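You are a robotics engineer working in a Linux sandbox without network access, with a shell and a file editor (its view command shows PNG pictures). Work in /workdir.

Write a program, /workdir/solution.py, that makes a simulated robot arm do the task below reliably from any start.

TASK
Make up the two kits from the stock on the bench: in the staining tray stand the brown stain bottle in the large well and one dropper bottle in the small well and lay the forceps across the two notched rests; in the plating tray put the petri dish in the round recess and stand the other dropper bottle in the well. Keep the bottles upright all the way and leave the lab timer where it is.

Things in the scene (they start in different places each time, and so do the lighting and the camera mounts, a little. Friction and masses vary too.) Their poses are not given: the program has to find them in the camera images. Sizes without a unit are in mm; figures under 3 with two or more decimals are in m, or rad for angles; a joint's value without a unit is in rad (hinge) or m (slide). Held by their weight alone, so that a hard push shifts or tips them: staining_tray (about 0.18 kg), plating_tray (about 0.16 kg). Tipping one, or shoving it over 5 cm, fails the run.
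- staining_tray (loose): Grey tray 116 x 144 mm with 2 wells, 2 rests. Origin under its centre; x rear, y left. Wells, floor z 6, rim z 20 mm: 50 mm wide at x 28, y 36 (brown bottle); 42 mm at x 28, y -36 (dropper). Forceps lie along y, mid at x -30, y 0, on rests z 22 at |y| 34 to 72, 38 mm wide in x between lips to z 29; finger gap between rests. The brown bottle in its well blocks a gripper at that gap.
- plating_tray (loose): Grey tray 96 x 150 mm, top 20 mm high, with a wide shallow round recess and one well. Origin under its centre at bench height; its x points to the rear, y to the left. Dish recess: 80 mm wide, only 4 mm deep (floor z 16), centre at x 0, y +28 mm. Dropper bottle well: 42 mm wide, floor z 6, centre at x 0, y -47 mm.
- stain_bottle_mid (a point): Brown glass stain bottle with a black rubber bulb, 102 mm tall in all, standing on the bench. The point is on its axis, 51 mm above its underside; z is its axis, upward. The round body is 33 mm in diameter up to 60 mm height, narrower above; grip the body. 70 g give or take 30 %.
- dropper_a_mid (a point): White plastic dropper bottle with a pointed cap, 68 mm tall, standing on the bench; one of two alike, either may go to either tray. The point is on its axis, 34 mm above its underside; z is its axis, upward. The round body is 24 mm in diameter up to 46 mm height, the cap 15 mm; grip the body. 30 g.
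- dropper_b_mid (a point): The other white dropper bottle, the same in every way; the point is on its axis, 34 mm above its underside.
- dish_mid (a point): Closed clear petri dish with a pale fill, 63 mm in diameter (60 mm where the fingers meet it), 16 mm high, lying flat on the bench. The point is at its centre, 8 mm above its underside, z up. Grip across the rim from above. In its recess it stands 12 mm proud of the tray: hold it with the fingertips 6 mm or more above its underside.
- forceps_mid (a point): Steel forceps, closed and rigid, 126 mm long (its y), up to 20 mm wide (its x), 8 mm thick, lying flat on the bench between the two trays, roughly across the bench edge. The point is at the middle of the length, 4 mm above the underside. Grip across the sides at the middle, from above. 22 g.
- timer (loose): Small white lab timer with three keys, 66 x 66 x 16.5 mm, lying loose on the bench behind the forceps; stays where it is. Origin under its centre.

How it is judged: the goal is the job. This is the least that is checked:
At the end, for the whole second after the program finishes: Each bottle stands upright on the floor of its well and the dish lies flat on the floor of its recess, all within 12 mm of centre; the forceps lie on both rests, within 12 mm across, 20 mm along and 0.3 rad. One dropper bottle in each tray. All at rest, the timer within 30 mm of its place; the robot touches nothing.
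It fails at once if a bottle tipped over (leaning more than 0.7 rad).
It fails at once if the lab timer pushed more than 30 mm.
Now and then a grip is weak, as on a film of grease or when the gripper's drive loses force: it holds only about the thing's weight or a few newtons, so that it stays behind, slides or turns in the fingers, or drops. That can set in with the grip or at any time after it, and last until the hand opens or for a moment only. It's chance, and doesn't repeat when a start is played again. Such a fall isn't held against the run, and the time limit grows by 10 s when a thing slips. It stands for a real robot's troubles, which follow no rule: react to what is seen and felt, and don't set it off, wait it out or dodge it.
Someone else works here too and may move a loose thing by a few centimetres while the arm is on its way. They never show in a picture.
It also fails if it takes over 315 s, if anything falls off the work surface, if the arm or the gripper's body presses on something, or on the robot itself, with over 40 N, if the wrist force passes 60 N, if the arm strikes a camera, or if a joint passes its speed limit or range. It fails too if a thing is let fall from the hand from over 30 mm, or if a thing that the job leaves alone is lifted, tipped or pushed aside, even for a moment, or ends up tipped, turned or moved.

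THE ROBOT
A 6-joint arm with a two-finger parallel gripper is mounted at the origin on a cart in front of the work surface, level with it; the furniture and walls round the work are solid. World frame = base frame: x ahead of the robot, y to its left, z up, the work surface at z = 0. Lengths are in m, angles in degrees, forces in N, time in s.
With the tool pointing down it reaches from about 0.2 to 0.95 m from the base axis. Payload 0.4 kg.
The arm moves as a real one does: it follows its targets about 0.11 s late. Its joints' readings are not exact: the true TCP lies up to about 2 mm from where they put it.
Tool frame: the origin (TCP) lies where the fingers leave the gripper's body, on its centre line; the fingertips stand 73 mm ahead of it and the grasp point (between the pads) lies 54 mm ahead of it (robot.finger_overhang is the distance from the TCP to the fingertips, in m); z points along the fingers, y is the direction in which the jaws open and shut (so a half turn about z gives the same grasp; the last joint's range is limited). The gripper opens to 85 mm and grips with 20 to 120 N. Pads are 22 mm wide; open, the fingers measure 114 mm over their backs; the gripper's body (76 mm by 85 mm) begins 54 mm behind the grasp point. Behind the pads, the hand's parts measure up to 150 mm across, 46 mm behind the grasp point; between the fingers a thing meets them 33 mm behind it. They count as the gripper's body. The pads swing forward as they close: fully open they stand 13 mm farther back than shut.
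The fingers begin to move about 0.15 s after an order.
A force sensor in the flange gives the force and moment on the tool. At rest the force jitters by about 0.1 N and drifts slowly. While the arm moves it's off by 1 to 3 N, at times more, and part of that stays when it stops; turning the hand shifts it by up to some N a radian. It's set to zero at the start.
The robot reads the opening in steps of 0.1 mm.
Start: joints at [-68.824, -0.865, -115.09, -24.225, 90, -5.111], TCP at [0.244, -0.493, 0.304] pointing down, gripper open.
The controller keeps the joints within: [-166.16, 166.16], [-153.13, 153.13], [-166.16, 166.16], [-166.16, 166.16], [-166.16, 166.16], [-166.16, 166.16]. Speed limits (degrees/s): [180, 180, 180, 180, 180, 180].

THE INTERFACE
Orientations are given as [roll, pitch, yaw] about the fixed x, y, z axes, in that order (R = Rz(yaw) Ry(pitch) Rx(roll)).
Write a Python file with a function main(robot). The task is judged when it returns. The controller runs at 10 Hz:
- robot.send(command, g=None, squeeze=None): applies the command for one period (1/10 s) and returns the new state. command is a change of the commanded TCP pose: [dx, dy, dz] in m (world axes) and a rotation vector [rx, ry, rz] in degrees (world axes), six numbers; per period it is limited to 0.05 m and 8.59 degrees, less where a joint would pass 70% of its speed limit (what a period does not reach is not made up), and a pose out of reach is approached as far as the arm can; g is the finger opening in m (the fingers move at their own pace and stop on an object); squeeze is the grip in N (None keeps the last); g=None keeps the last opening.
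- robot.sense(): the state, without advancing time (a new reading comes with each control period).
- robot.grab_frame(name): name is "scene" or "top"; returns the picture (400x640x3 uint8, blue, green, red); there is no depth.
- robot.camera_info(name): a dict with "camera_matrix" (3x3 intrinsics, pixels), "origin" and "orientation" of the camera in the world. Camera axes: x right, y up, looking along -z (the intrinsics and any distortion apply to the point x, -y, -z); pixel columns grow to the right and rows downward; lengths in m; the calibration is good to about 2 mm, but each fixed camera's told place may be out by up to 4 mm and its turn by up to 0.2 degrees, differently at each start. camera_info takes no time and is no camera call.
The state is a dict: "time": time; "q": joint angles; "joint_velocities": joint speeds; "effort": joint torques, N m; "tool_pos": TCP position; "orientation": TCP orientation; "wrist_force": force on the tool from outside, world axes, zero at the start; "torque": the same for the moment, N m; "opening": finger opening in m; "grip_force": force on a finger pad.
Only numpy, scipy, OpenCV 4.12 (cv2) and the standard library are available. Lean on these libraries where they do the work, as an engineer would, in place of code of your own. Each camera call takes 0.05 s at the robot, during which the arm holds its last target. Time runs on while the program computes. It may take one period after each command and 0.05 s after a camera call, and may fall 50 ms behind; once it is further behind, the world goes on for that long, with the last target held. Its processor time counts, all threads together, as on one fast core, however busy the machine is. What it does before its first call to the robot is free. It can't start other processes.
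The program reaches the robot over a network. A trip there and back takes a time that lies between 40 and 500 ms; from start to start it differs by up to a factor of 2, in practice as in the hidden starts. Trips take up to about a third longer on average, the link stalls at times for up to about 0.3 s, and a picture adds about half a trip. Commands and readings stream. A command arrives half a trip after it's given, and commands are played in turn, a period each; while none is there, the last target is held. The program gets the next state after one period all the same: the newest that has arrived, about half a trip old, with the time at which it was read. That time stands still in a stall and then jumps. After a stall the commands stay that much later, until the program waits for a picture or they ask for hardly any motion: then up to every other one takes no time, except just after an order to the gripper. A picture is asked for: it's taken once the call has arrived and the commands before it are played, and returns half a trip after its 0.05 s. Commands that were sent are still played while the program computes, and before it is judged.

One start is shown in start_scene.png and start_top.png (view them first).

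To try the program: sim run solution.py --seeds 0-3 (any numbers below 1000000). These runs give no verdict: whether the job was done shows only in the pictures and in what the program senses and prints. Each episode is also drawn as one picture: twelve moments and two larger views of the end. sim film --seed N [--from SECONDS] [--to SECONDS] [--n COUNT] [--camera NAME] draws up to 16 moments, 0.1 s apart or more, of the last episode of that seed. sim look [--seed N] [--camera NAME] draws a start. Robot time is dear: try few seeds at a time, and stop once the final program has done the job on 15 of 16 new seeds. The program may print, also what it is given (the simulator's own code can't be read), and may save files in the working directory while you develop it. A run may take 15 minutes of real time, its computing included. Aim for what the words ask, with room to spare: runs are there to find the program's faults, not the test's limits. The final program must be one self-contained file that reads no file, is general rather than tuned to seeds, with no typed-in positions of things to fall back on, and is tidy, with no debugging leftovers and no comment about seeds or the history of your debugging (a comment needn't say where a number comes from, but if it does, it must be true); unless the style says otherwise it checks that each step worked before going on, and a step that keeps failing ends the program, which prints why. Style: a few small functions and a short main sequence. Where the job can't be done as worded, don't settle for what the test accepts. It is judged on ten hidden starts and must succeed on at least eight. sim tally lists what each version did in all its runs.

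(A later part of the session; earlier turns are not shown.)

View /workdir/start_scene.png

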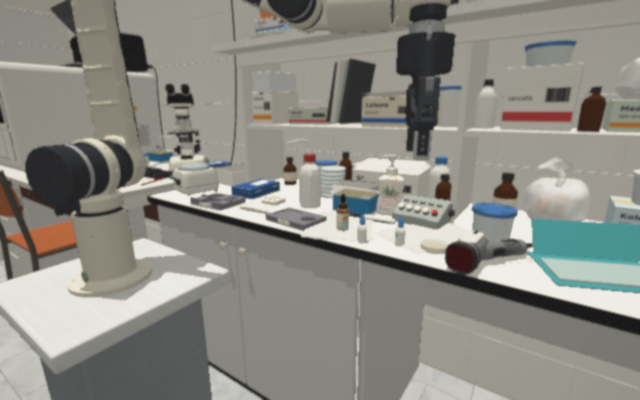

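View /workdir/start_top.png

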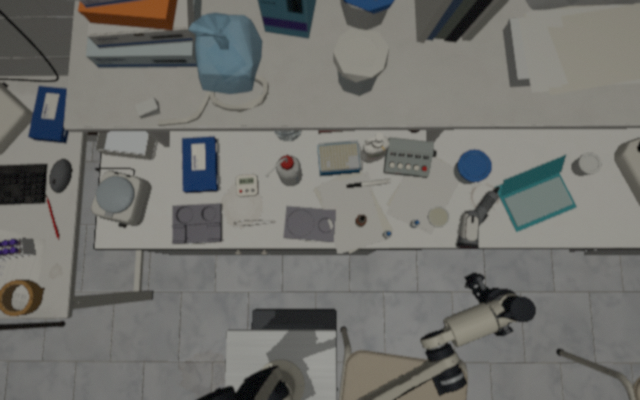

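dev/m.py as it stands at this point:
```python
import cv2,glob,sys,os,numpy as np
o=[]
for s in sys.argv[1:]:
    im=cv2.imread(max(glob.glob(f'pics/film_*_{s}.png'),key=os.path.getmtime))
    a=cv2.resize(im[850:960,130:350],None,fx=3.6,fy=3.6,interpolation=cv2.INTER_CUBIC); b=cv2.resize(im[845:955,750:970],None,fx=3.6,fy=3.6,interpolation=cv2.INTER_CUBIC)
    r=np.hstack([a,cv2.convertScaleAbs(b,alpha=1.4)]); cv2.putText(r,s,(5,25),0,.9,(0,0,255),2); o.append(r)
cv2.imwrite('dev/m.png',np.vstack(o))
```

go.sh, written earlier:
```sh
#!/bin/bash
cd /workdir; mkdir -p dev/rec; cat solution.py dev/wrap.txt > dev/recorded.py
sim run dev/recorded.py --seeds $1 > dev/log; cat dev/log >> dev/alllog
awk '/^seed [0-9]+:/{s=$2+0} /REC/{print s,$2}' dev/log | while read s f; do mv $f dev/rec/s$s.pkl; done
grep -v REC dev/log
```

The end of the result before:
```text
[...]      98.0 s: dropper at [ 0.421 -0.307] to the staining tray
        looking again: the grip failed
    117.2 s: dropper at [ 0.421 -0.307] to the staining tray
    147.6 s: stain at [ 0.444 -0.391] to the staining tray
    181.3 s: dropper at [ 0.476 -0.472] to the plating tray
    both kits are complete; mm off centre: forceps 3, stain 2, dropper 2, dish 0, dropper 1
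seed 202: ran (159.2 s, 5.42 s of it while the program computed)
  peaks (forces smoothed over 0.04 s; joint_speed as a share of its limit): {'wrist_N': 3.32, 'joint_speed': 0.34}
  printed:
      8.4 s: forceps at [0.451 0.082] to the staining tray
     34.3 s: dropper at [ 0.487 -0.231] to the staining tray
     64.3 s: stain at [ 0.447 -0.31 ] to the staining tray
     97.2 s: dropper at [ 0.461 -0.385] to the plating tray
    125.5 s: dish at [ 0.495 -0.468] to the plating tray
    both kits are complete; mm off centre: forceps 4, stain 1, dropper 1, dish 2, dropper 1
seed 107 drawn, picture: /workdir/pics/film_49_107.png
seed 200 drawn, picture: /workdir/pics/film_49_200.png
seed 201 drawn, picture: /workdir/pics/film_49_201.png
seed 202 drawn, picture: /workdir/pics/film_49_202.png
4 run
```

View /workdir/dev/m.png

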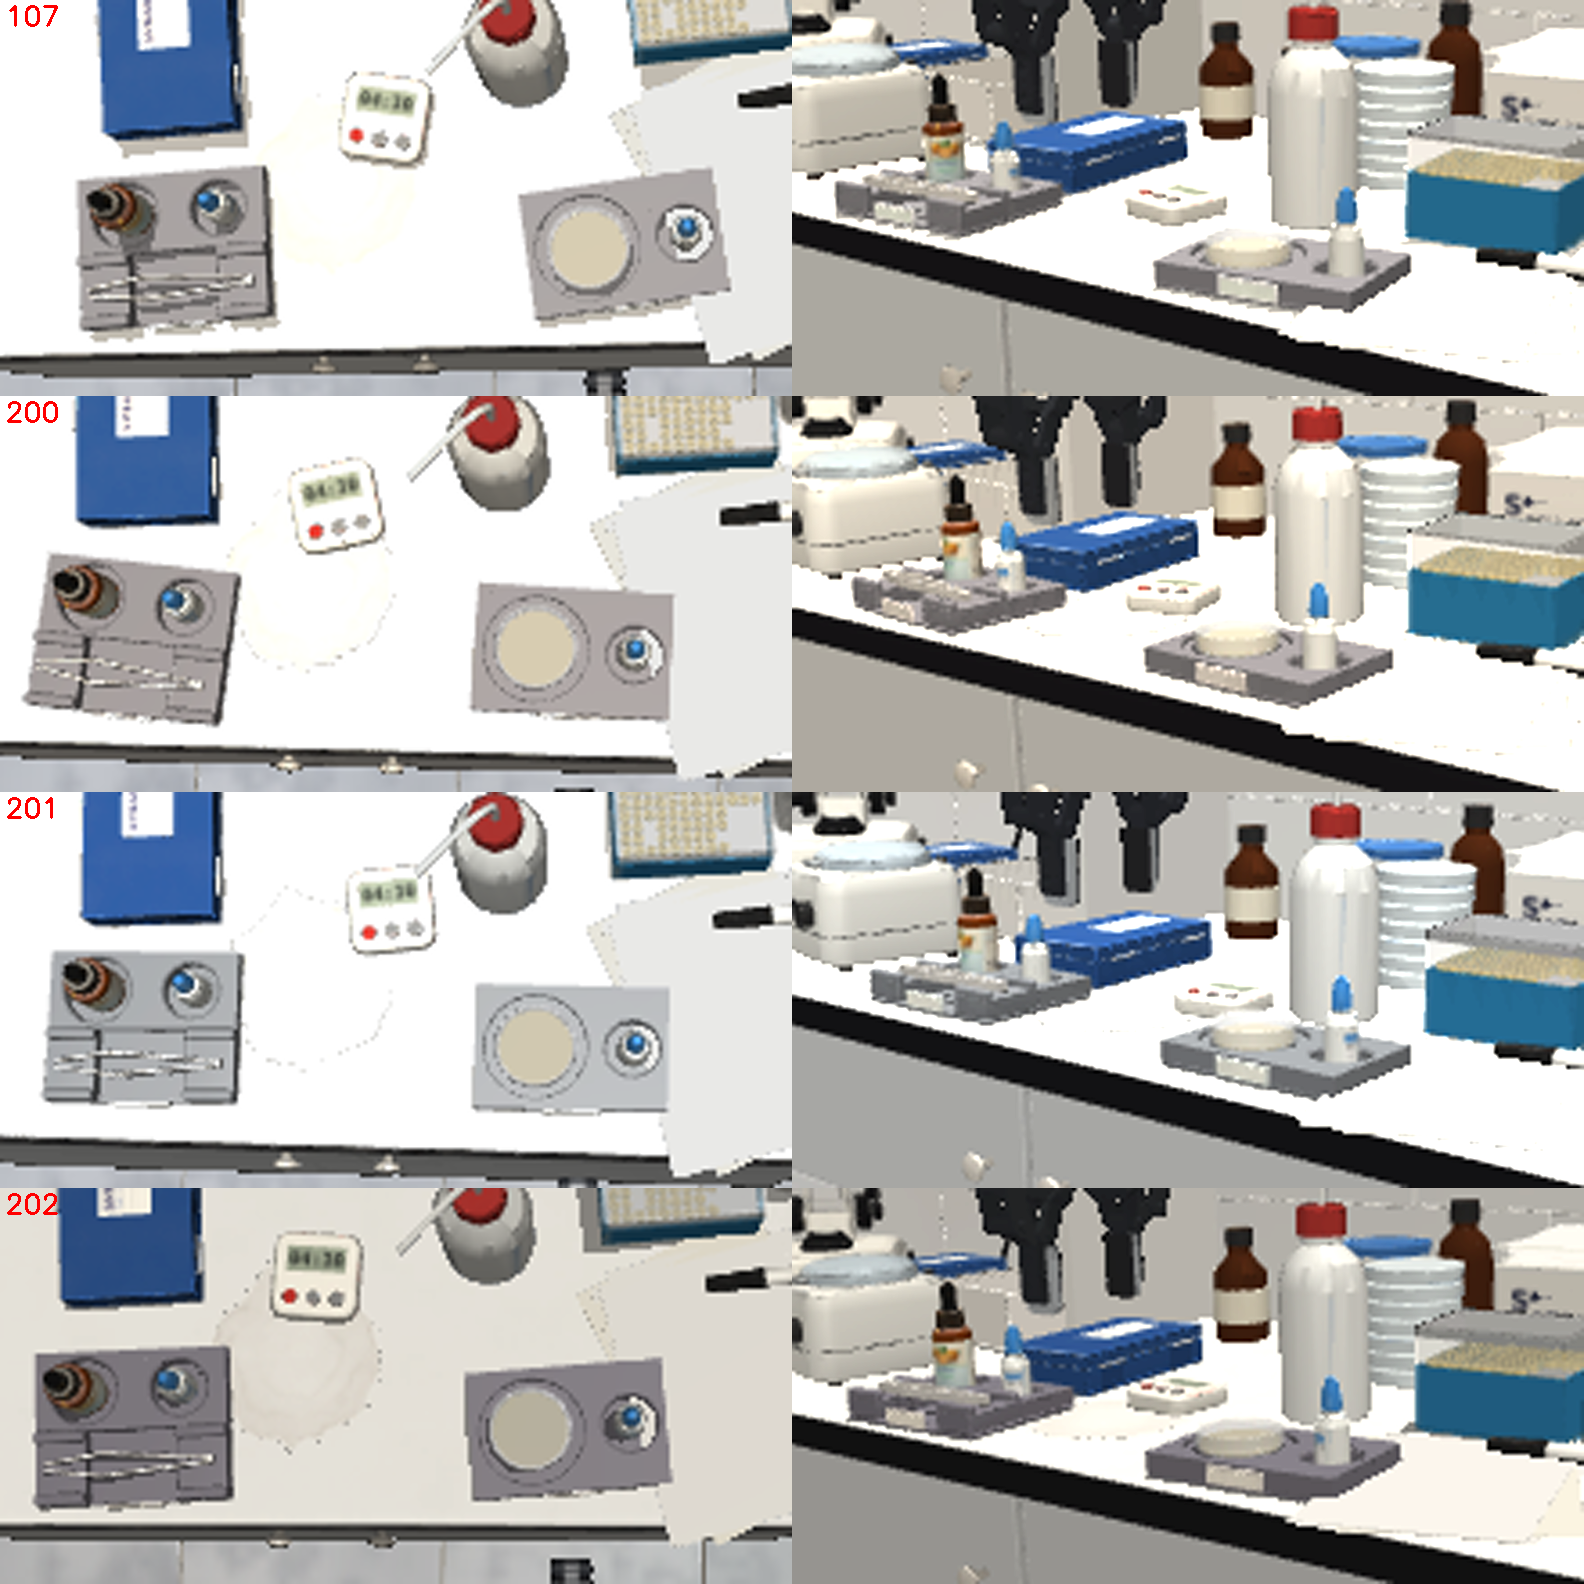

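```bash
cd /workdir; md5sum solution.py; sim run solution.py --seeds 203-206 | grep -v "s: .* to the"; python3 dev/m.py 203 204 205 206; cp dev/m.png dev/m0.png; sim run solution.py --seeds 207-210 | grep -v "s: .* to the"; python3 dev/m.py 207 208 209 210
```

View /workdir/dev/m0.png

View /workdir/dev/m.png

```text
8179ad6036851ca0ada8e6376991bda5  solution.py
seed 203: ran (181.28 s, 5.98 s of it while the program computed)
  peaks (forces smoothed over 0.04 s; joint_speed as a share of its limit): {'wrist_N': 3.24, 'joint_speed': 0.36}; upsets: ['stain_bottle was moved 23 mm at 78.5 s']
  printed:
        the tray may have been moved: stepping aside for a look
        the tray may have been moved: stepping aside for a look
    both kits are complete; mm off centre: forceps 1, stain 3, dropper 2, dish 0, dropper 2
seed 204: ran (186.04 s, 6.03 s of it while the program computed)
  peaks (forces smoothed over 0.04 s; joint_speed as a share of its limit): {'wrist_N': 3.35, 'joint_speed': 0.34}
  printed:
        the tray may have been moved: stepping aside for a look
        the tray may have been moved: stepping aside for a look
    both kits are complete; mm off centre: forceps 3, stain 6, dropper 3, dish 1, dropper 2
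seed 205: ran (203.01 s, 7.9 s of it while the program computed)
  peaks (forces smoothed over 0.04 s; joint_speed as a share of its limit): {'wrist_N': 18.32, 'joint_speed': 0.46}; upsets: ['stain_bottle was moved 21 mm at 46.9 s']
  printed:
        looking again: something there has been moved
        looking again: something there has been moved
        the tray may have been moved: stepping aside for a look
        the tray may have been moved: stepping aside for a look
    both kits are complete; mm off centre: forceps 4, stain 4, dropper 4, dish 1, dropper 1
seed 206: ran (210.84 s, 8.53 s of it while the program computed)
  peaks (forces smoothed over 0.04 s; joint_speed as a share of its limit): {'wrist_N': 3.13, 'joint_speed': 0.32}; upsets: ['stain_bottle was moved 22 mm at 39.5 s']
  printed:
        looking again: something there has been moved
        looking again: the grip failed
        looking again: the grip failed
    both kits are complete; mm off centre: forceps 2, stain 3, dropper 1, dish 1, dropper 1
seed 203 drawn, picture: /workdir/pics/film_53_203.png
seed 204 drawn, picture: /workdir/pics/film_53_204.png
seed 205 drawn, picture: /workdir/pics/film_53_205.png
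seed 206 drawn, picture: /workdir/pics/film_53_206.png
4 run
seed 207: ran (159.22 s, 5.56 s of it while the program computed)
  peaks (forces smoothed over 0.04 s; joint_speed as a share of its limit): {'wrist_N': 3.09, 'joint_speed': 0.32}; upsets: ['stain_bottle was moved 16 mm at 11.4 s']
  printed:
    both kits are complete; mm off centre: forceps 1, stain 3, dropper 0, dish 2, dropper 1
seed 208: ran (204.16 s, 7.51 s of it while the program computed)
  peaks (forces smoothed over 0.04 s; joint_speed as a share of its limit): {'wrist_N': 3.62, 'joint_speed': 0.38}
  printed:
        looking again: the grip failed
        looking again: the grip failed
    both kits are complete; mm off centre: forceps 4, stain 4, dropper 2, dish 2, dropper 2
seed 209: ran (189.37 s, 6.58 s of it while the program computed)
  peaks (forces smoothed over 0.04 s; joint_speed as a share of its limit): {'wrist_N': 15.42, 'joint_speed': 0.39}
  printed:
        looking again: the grip failed
    both kits are complete; mm off centre: forceps 3, stain 6, dropper 2, dish 3, dropper 2
seed 210: ran (171.47 s, 6.49 s of it while the program computed)
  peaks (forces smoothed over 0.04 s; joint_speed as a share of its limit): {'wrist_N': 3.52, 'joint_speed': 0.43}; upsets: ['stain_bottle was moved 23 mm at 38.4 s']
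  printed:
        looking again: something there has been moved
    both kits are complete; mm off centre: forceps 2, stain 3, dropper 1, dish 1, dropper 2
seed 207 drawn, picture: /workdir/pics/film_57_207.png
seed 208 drawn, picture: /workdir/pics/film_57_208.png
seed 209 drawn, picture: /workdir/pics/film_57_209.png
seed 210 drawn, picture: /workdir/pics/film_57_210.png
4 run
```

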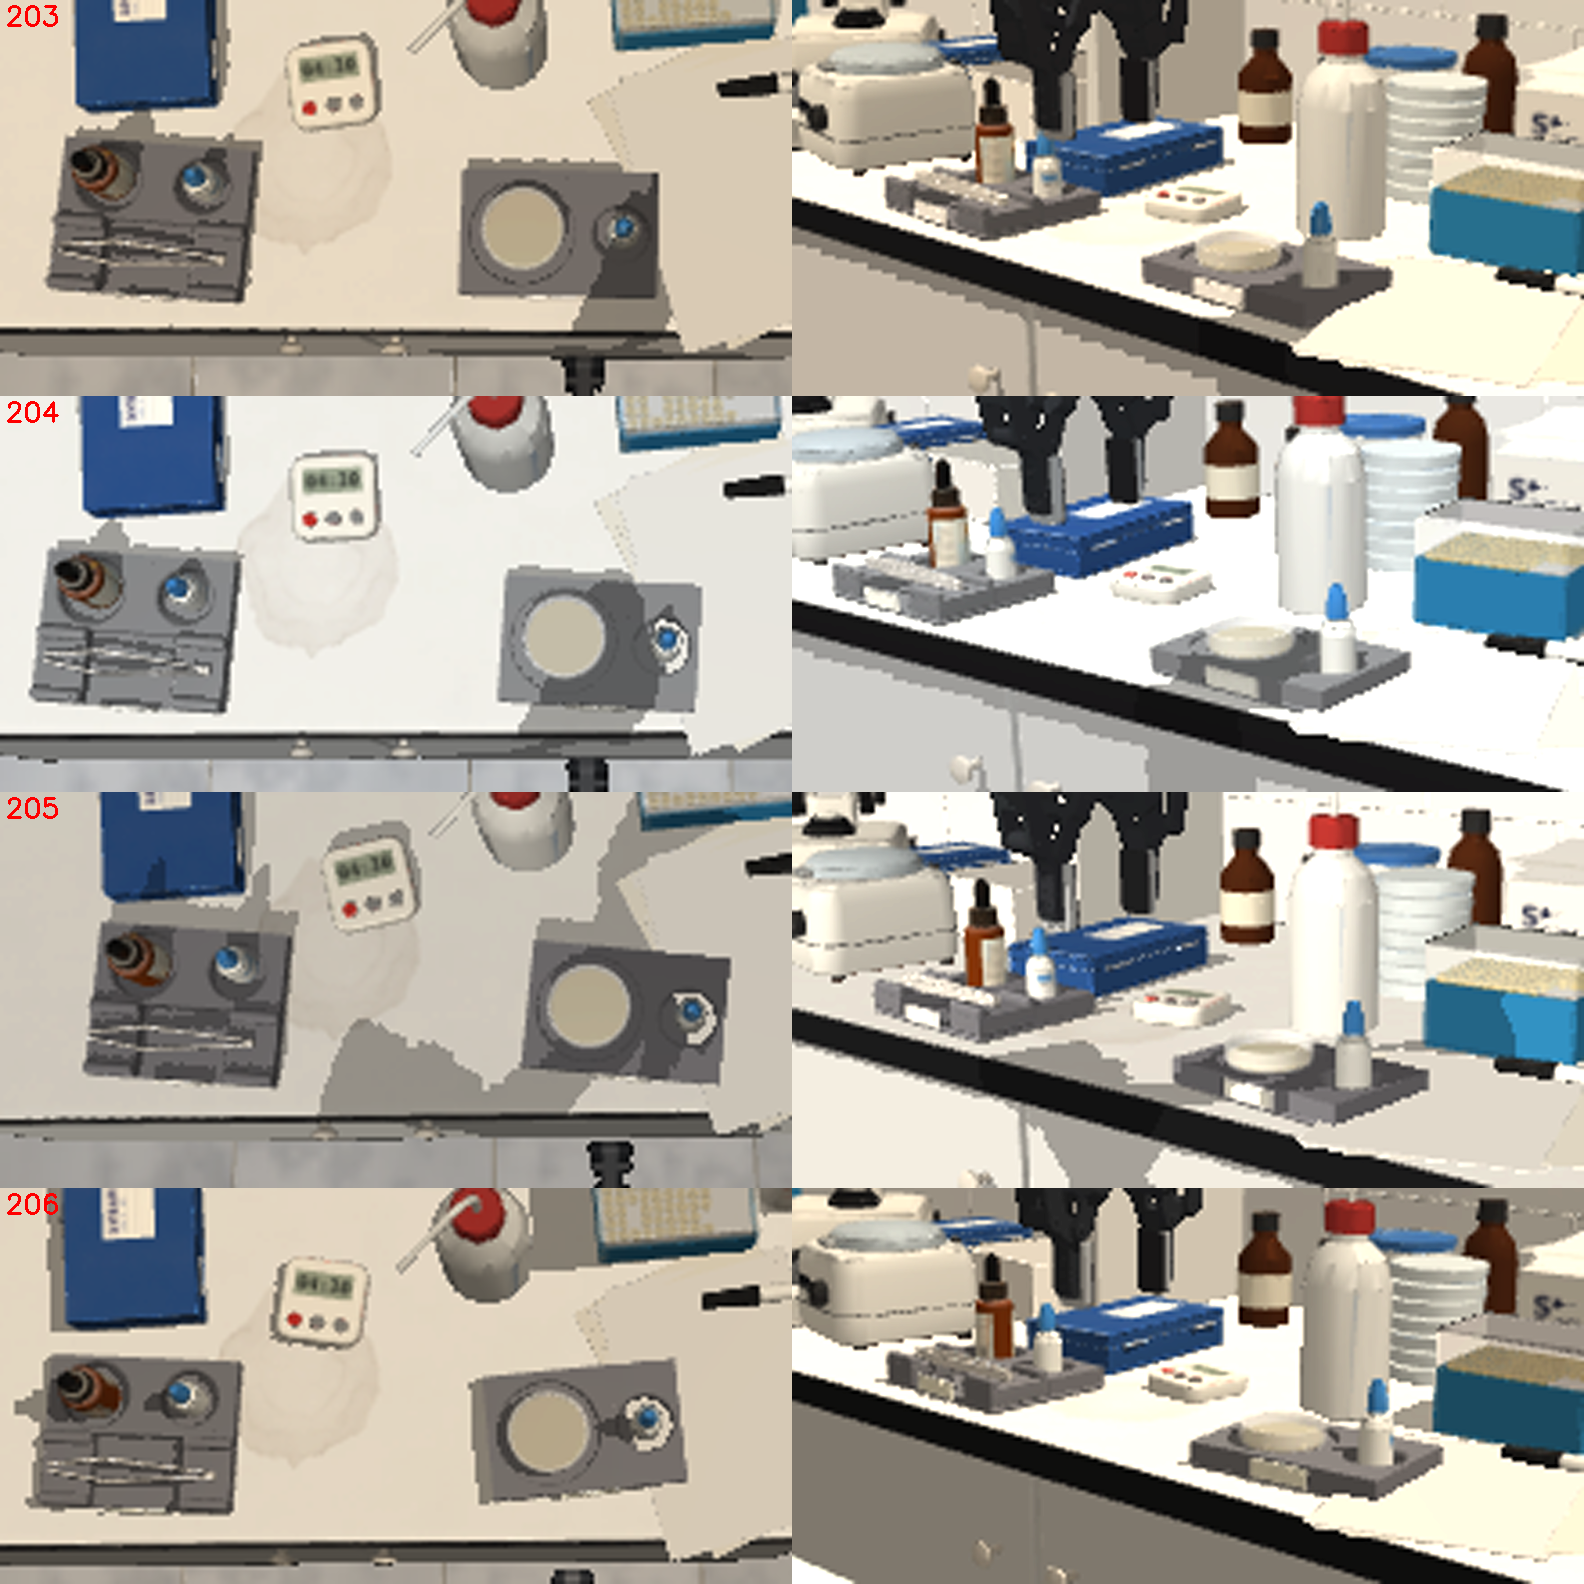

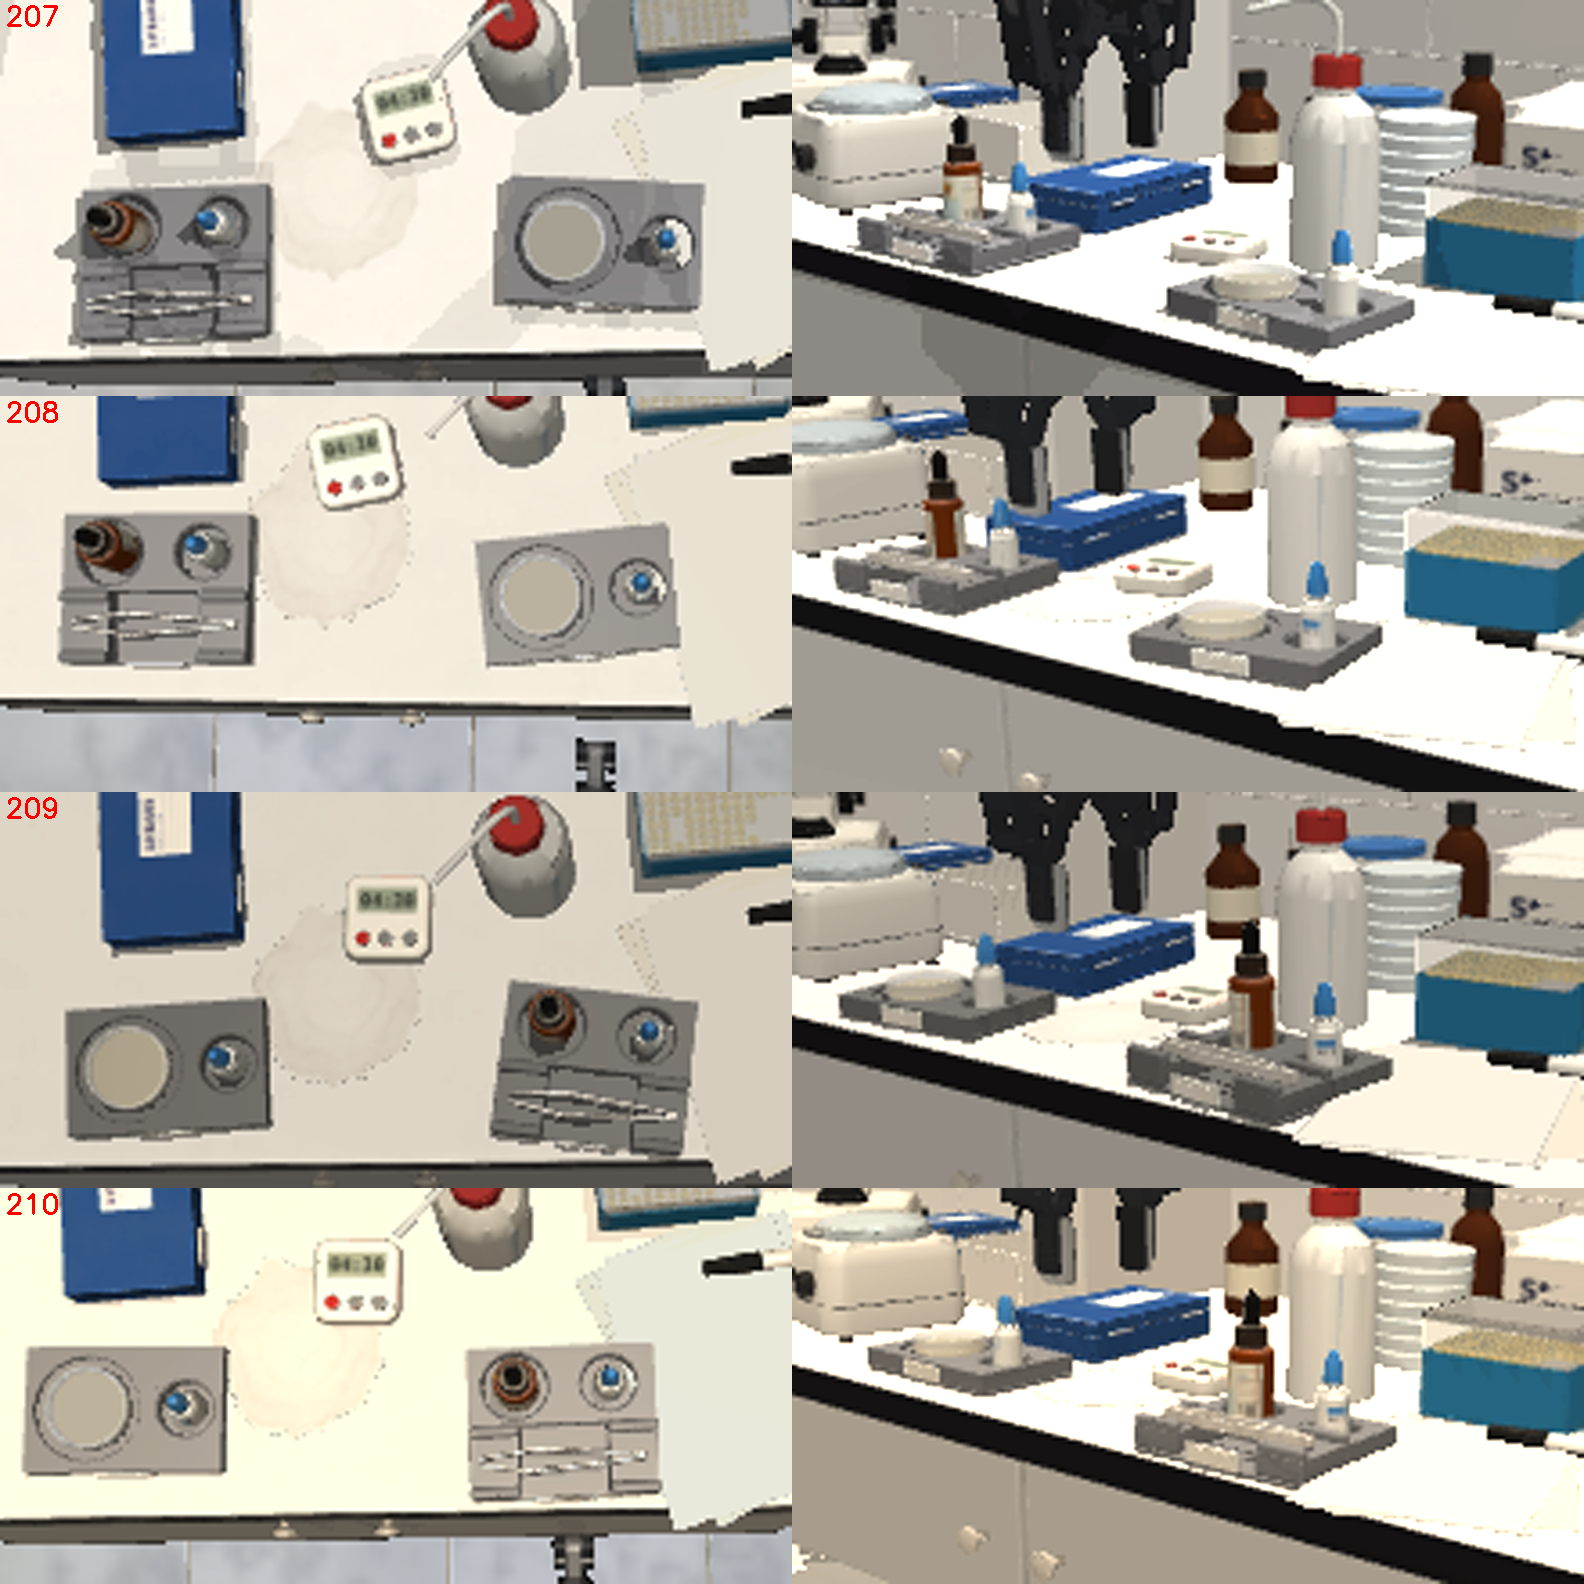

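```bash
cd /workdir; sim run solution.py --seeds 211-215 | grep -v "s: .* to the"; python3 dev/m.py 211 212 213 214 215; dev/go.sh 205; python3 - <<'E'
import pickle,numpy as np
log=pickle.load(open('/workdir/dev/rec/s205.pkl','rb'))[0]
F=np.array([x['wrist_force'] for x in log])
for i in range(15,len(F)):
    if np.linalg.norm(F[i]-F[i-8])>6.5 and np.linalg.norm(F[i])>7: x=log[i]; print(round(x['time'],1),x['tool_pos'].round(3),x['orientation'].round(0),F[i].round(1),round(x['opening'],4),round(x['grip_force'],1))
E
```

View /workdir/dev/m.png

```text
seed 211: ran (164.8 s, 6.58 s of it while the program computed)
  peaks (forces smoothed over 0.04 s; joint_speed as a share of its limit): {'wrist_N': 3.65, 'joint_speed': 0.34}; upsets: ['stain_bottle was moved 22 mm at 37.4 s']
  printed:
        looking again: something there has been moved
    both kits are complete; mm off centre: forceps 1, stain 3, dropper 4, dish 0, dropper 2
seed 212: ran (176.89 s, 6.61 s of it while the program computed)
  peaks (forces smoothed over 0.04 s; joint_speed as a share of its limit): {'wrist_N': 3.39, 'joint_speed': 0.36}
  printed:
        looking again: the grip failed
    both kits are complete; mm off centre: forceps 1, stain 3, dropper 1, dish 2, dropper 2
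seed 213: ran (184.37 s, 6.89 s of it while the program computed)
  peaks (forces smoothed over 0.04 s; joint_speed as a share of its limit): {'wrist_N': 3.17, 'joint_speed': 0.33}
  printed:
        looking again: the grip failed
    both kits are complete; mm off centre: forceps 2, stain 3, dropper 1, dish 2, dropper 2
seed 214: ran (180.13 s, 6.54 s of it while the program computed)
  peaks (forces smoothed over 0.04 s; joint_speed as a share of its limit): {'wrist_N': 3.32, 'joint_speed': 0.38}; upsets: ['stain_bottle was moved 24 mm at 39.3 s']
  printed:
        looking again: the grip failed
    both kits are complete; mm off centre: forceps 4, stain 3, dropper 3, dish 1, dropper 1
seed 215: ran (202.79 s, 8.37 s of it while the program computed)
  peaks (forces smoothed over 0.04 s; joint_speed as a share of its limit): {'wrist_N': 3.38, 'joint_speed': 0.37}; upsets: ['stain_bottle was moved 25 mm at 37.0 s']
  printed:
        looking again: something there has been moved
        looking again: the grip failed
        looking again: the grip failed
    both kits are complete; mm off centre: forceps 6, stain 2, dropper 3, dish 2, dropper 2
seed 211 drawn, picture: /workdir/pics/film_62_211.png
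seed 212 drawn, picture: /workdir/pics/film_62_212.png
seed 213 drawn, picture: /workdir/pics/film_62_213.png
seed 214 drawn, picture: /workdir/pics/film_62_214.png
seed 215 drawn, picture: /workdir/pics/film_62_215.png
5 run
seed 205: ran (201.02 s, 8.26 s of it while the program computed)
  peaks (forces smoothed over 0.04 s; joint_speed as a share of its limit): {'wrist_N': 3.33, 'joint_speed': 0.46}; upsets: ['stain_bottle was moved 21 mm at 47.1 s']
  printed:
      8.5 s: forceps at [0.478 0.072] to the staining tray
          [vacated 72 ]
        looking again: something there has been moved
     17.0 s: forceps at [0.478 0.072] to the staining tray
          [vacated 14 ]
     43.0 s: stain at [ 0.489 -0.226] to the staining tray
          [vacated 527 ]
        looking again: something there has been moved
     52.4 s: stain at [ 0.487 -0.247] to the staining tray
          [vacated 11 ]
     84.9 s: dropper at [ 0.48  -0.305] to the staining tray
          [vacated 15 ]
    116.5 s: dish at [ 0.447 -0.389] to the plating tray
          [vacated 491 ]
        the tray may have been moved: stepping aside for a look
    155.6 s: dropper at [ 0.484 -0.469] to the plating tray
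          [vacated 389 ]
        the tray may have been moved: stepping aside for a look
           fo[0.4 2. ] st[ 0.6 -3.4] dr[ 2.  -1.1] di[1.1 0.5] dr[ 0.5 -1.4]
    both kits are complete; mm off centre: forceps 2, stain 3, dropper 2, dish 1, dropper 1
seed 205 drawn, picture: /workdir/pics/film_63_205.png
1 run
1.9 [ 0.283 -0.167  0.235] [-180.   -1.  -12.] [7.7 9.6 0. ] 0.0853 0.0
```

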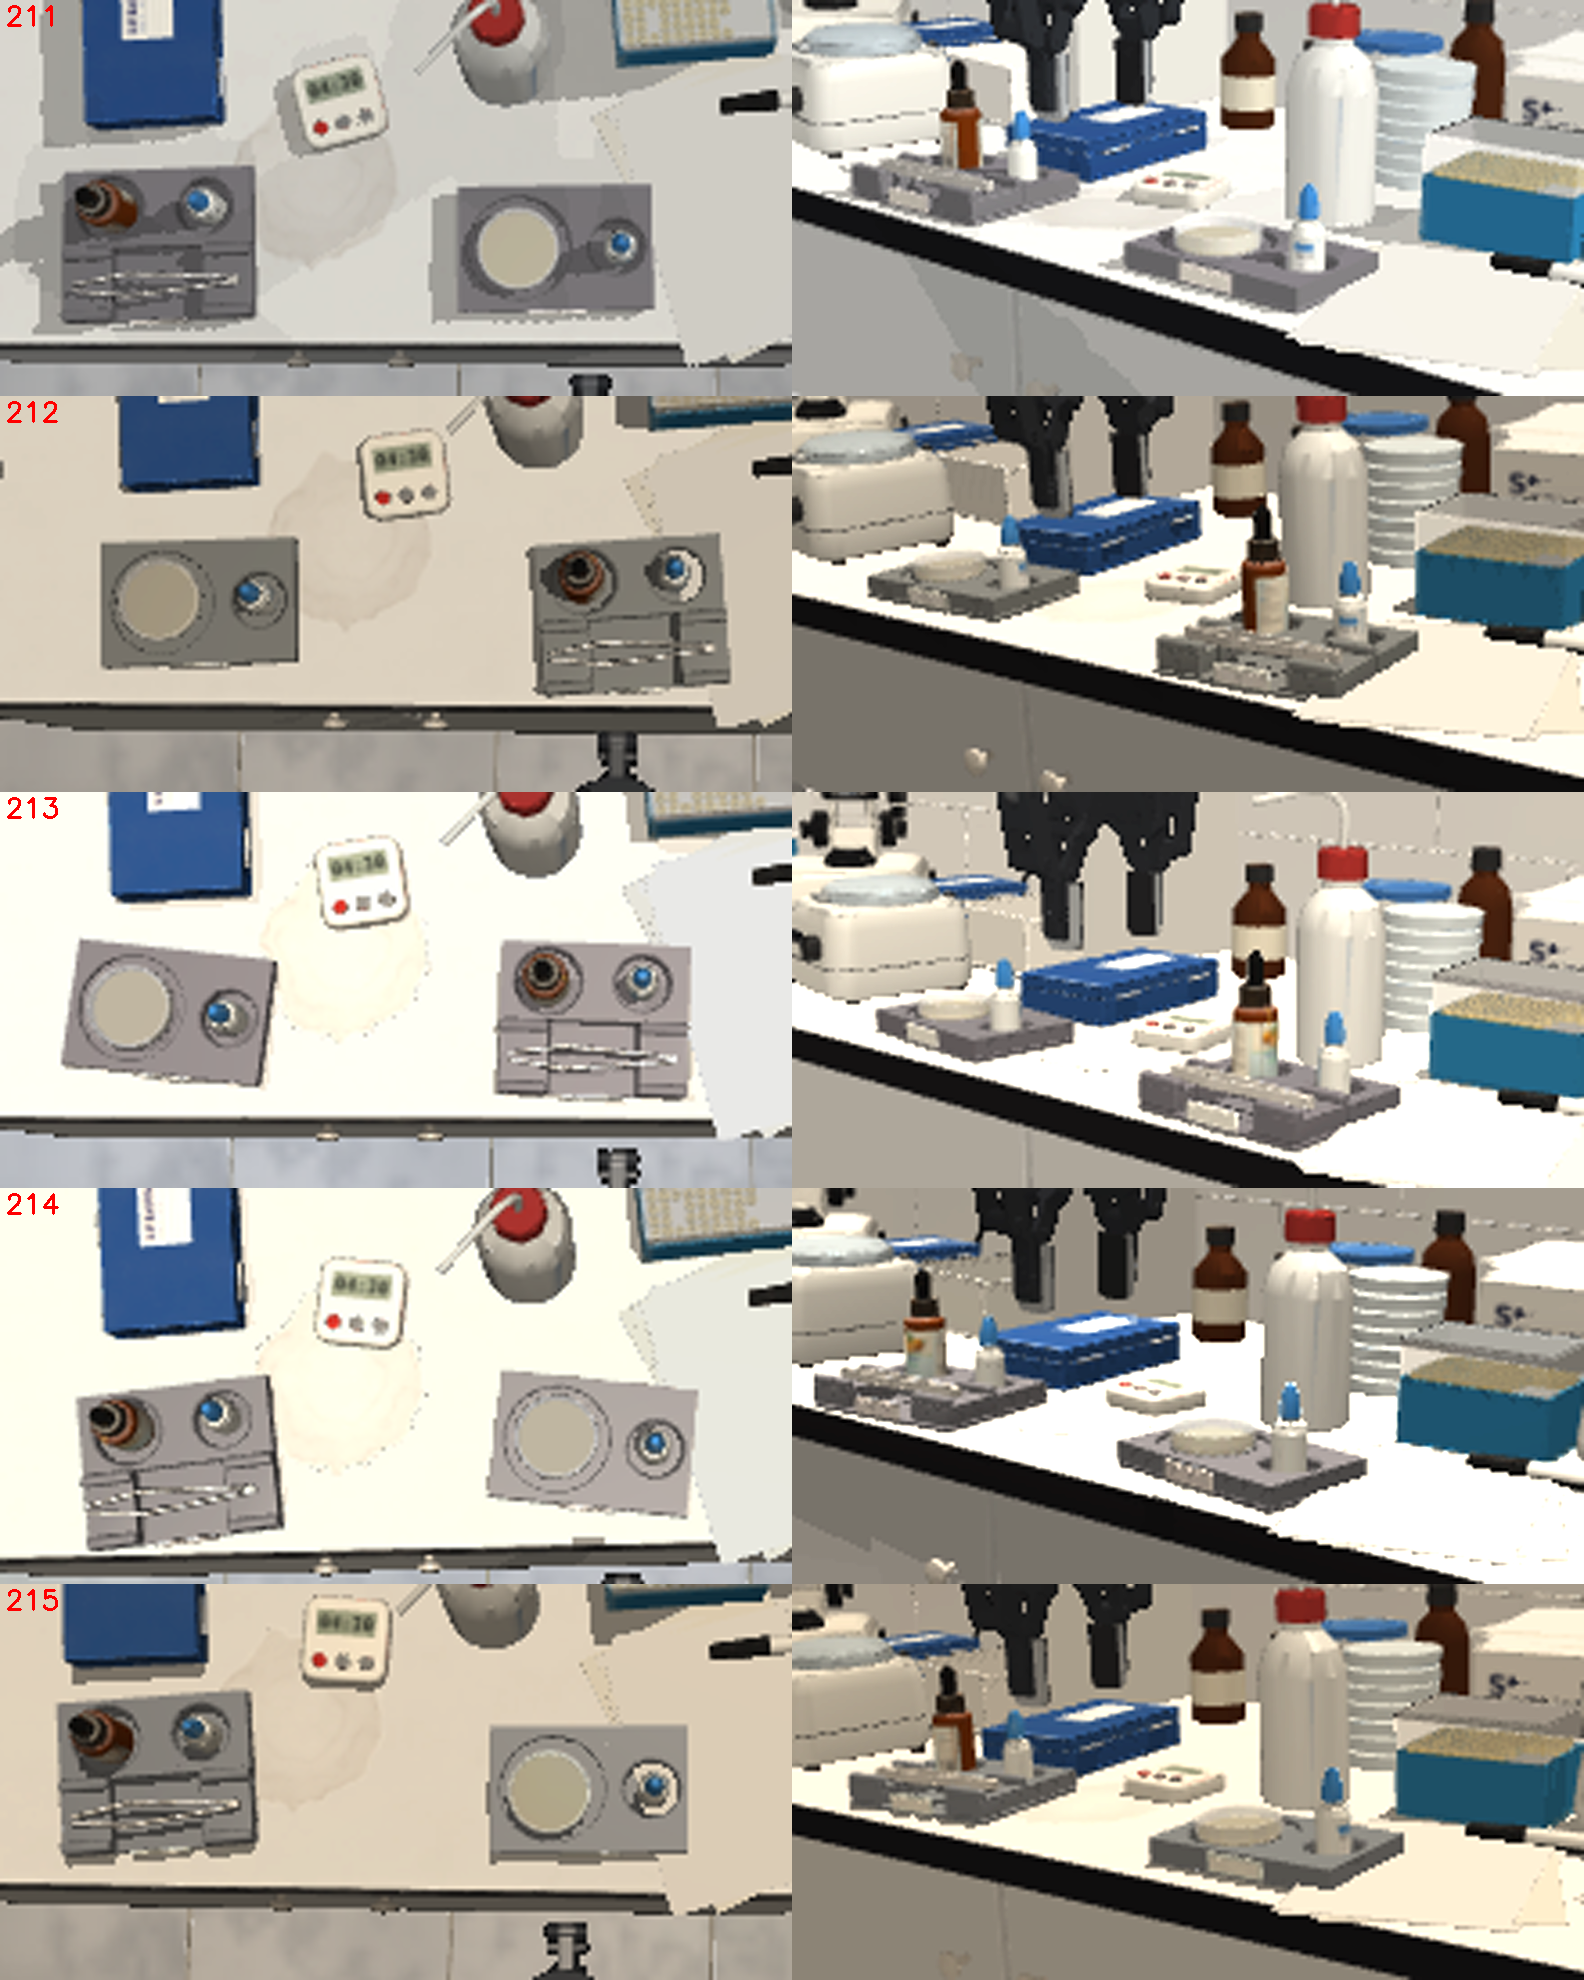

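```bash
cd /workdir; md5sum solution.py; wc -l solution.py; grep -nE "seed|debug|open\(|pickle|SCORES|TODO" solution.py; grep -n "^import\|^from\|print(" solution.py; sed -n '/^def make_up_kits/,$p' solution.py; sim tally
```

```text
8179ad6036851ca0ada8e6376991bda5  solution.py
733 solution.py
8:from collections import Counter, namedtuple
10:import cv2
11:import numpy as np
12:from scipy import ndimage, optimize
13:from scipy.spatial.transform import Rotation
683:        print("    the tray may have been moved: stepping aside for a look")
705:        print(f"{arm.state['time']:5.1f} s: {thing.kind} at {thing.pose[:2].round(3)} to the {slot.tray} tray")
710:            print(f"    looking again: {why}")
721:    print("both kits are complete; mm off centre:", ", ".join(offsets))
733:        print(f"stopped: {why}")
def make_up_kits(arm, eyes):
    tries, doubted, view = Counter(), None, eyes.look()
    while job := next_job(view):
        thing, slot = job
        tries[slot] += 1
        if tries[slot] > TRIES:
            raise Failure(f"the {thing.kind} is not in the {slot.tray} tray after {TRIES} tries")
        print(f"{arm.state['time']:5.1f} s: {thing.kind} at {thing.pose[:2].round(3)} to the {slot.tray} tray")
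        confirmed = doubted is not None and distance(thing.pose, doubted.pose) < 0.004
        try:
            place(arm, eyes, pick(arm, eyes, thing, check=not confirmed), slot)
        except Mishap as why:
            print(f"    looking again: {why}")
            doubted = thing
        handled = thing._replace(pose=arm.point)
        arm.withdraw()
        view = eyes.look(handled)
    return view


def report(view):
    offsets = [f"{s.kind} {1000 * distance(t.pose, slot_pose(s, view.trays)):.0f}"
               for s in SLOTS for t in view.things if filled_by(s, t, view.trays)]
    print("both kits are complete; mm off centre:", ", ".join(offsets))


def main(robot):
    arm, eyes = Arm(robot), Eyes(robot)
    try:
        arm.move(LOOKOUT, rotation=hand_rotation(0))
        arm.trim()
        eyes.calibrate(arm.measured()[0])
        arm.withdraw()
        report(make_up_kits(arm, eyes))
    except Failure as why:
        print(f"stopped: {why}")
version 1, dev/probe.py: 2 runs, on seeds 0-1; peak wrist force 1 N, highest fall 0 mm, largest shift of a thing to be left alone 0 mm
version 2, dev/probe.py: 14 runs, on seeds 2-15; peak wrist force 1 N, highest fall 0 mm, largest shift of a thing to be left alone 0 mm
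version 3, dev/ex.py: 1 runs, on seeds 0; peak wrist force 1 N, highest fall 0 mm, largest shift of a thing to be left alone 0 mm
version 4, dev/recorded.py: 1 runs, on seeds 0; peak wrist force 4 N, highest fall 0 mm, largest shift of a thing to be left alone 0 mm
version 5, dev/recorded.py: 4 runs, on seeds 1-4; peak wrist force 23 N, highest fall 0 mm, largest shift of a thing to be left alone 3 mm
version 6, dev/recorded.py: 8 runs, on seeds 5-12; peak wrist force 16 N, highest fall 1 mm, largest shift of a thing to be left alone 0 mm
version 7, dev/recorded.py: 4 runs, on seeds 8-9,13-14; peak wrist force 19 N, highest fall 0 mm, largest shift of a thing to be left alone 0 mm
version 8, dev/recorded.py: 2 runs, on seeds 15-16; peak wrist force 22 N, highest fall 23 mm, largest shift of a thing to be left alone 0 mm
version 9, solution.py: 8 runs, on seeds 100-107; peak wrist force 16 N, highest fall 0 mm, largest shift of a thing to be left alone 0 mm
version 10, dev/recorded.py: 1 runs, on seeds 107; peak wrist force 17 N, highest fall 0 mm, largest shift of a thing to be left alone 0 mm
version 11, solution.py as it stands: 17 runs, on seeds 107,200-215; peak wrist force 18 N, highest fall 20 mm, largest shift of a thing to be left alone 0 mm
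version 12, dev/recorded.py: 1 runs, on seeds 205; peak wrist force 3 N, highest fall 0 mm, largest shift of a thing to be left alone 0 mm
```

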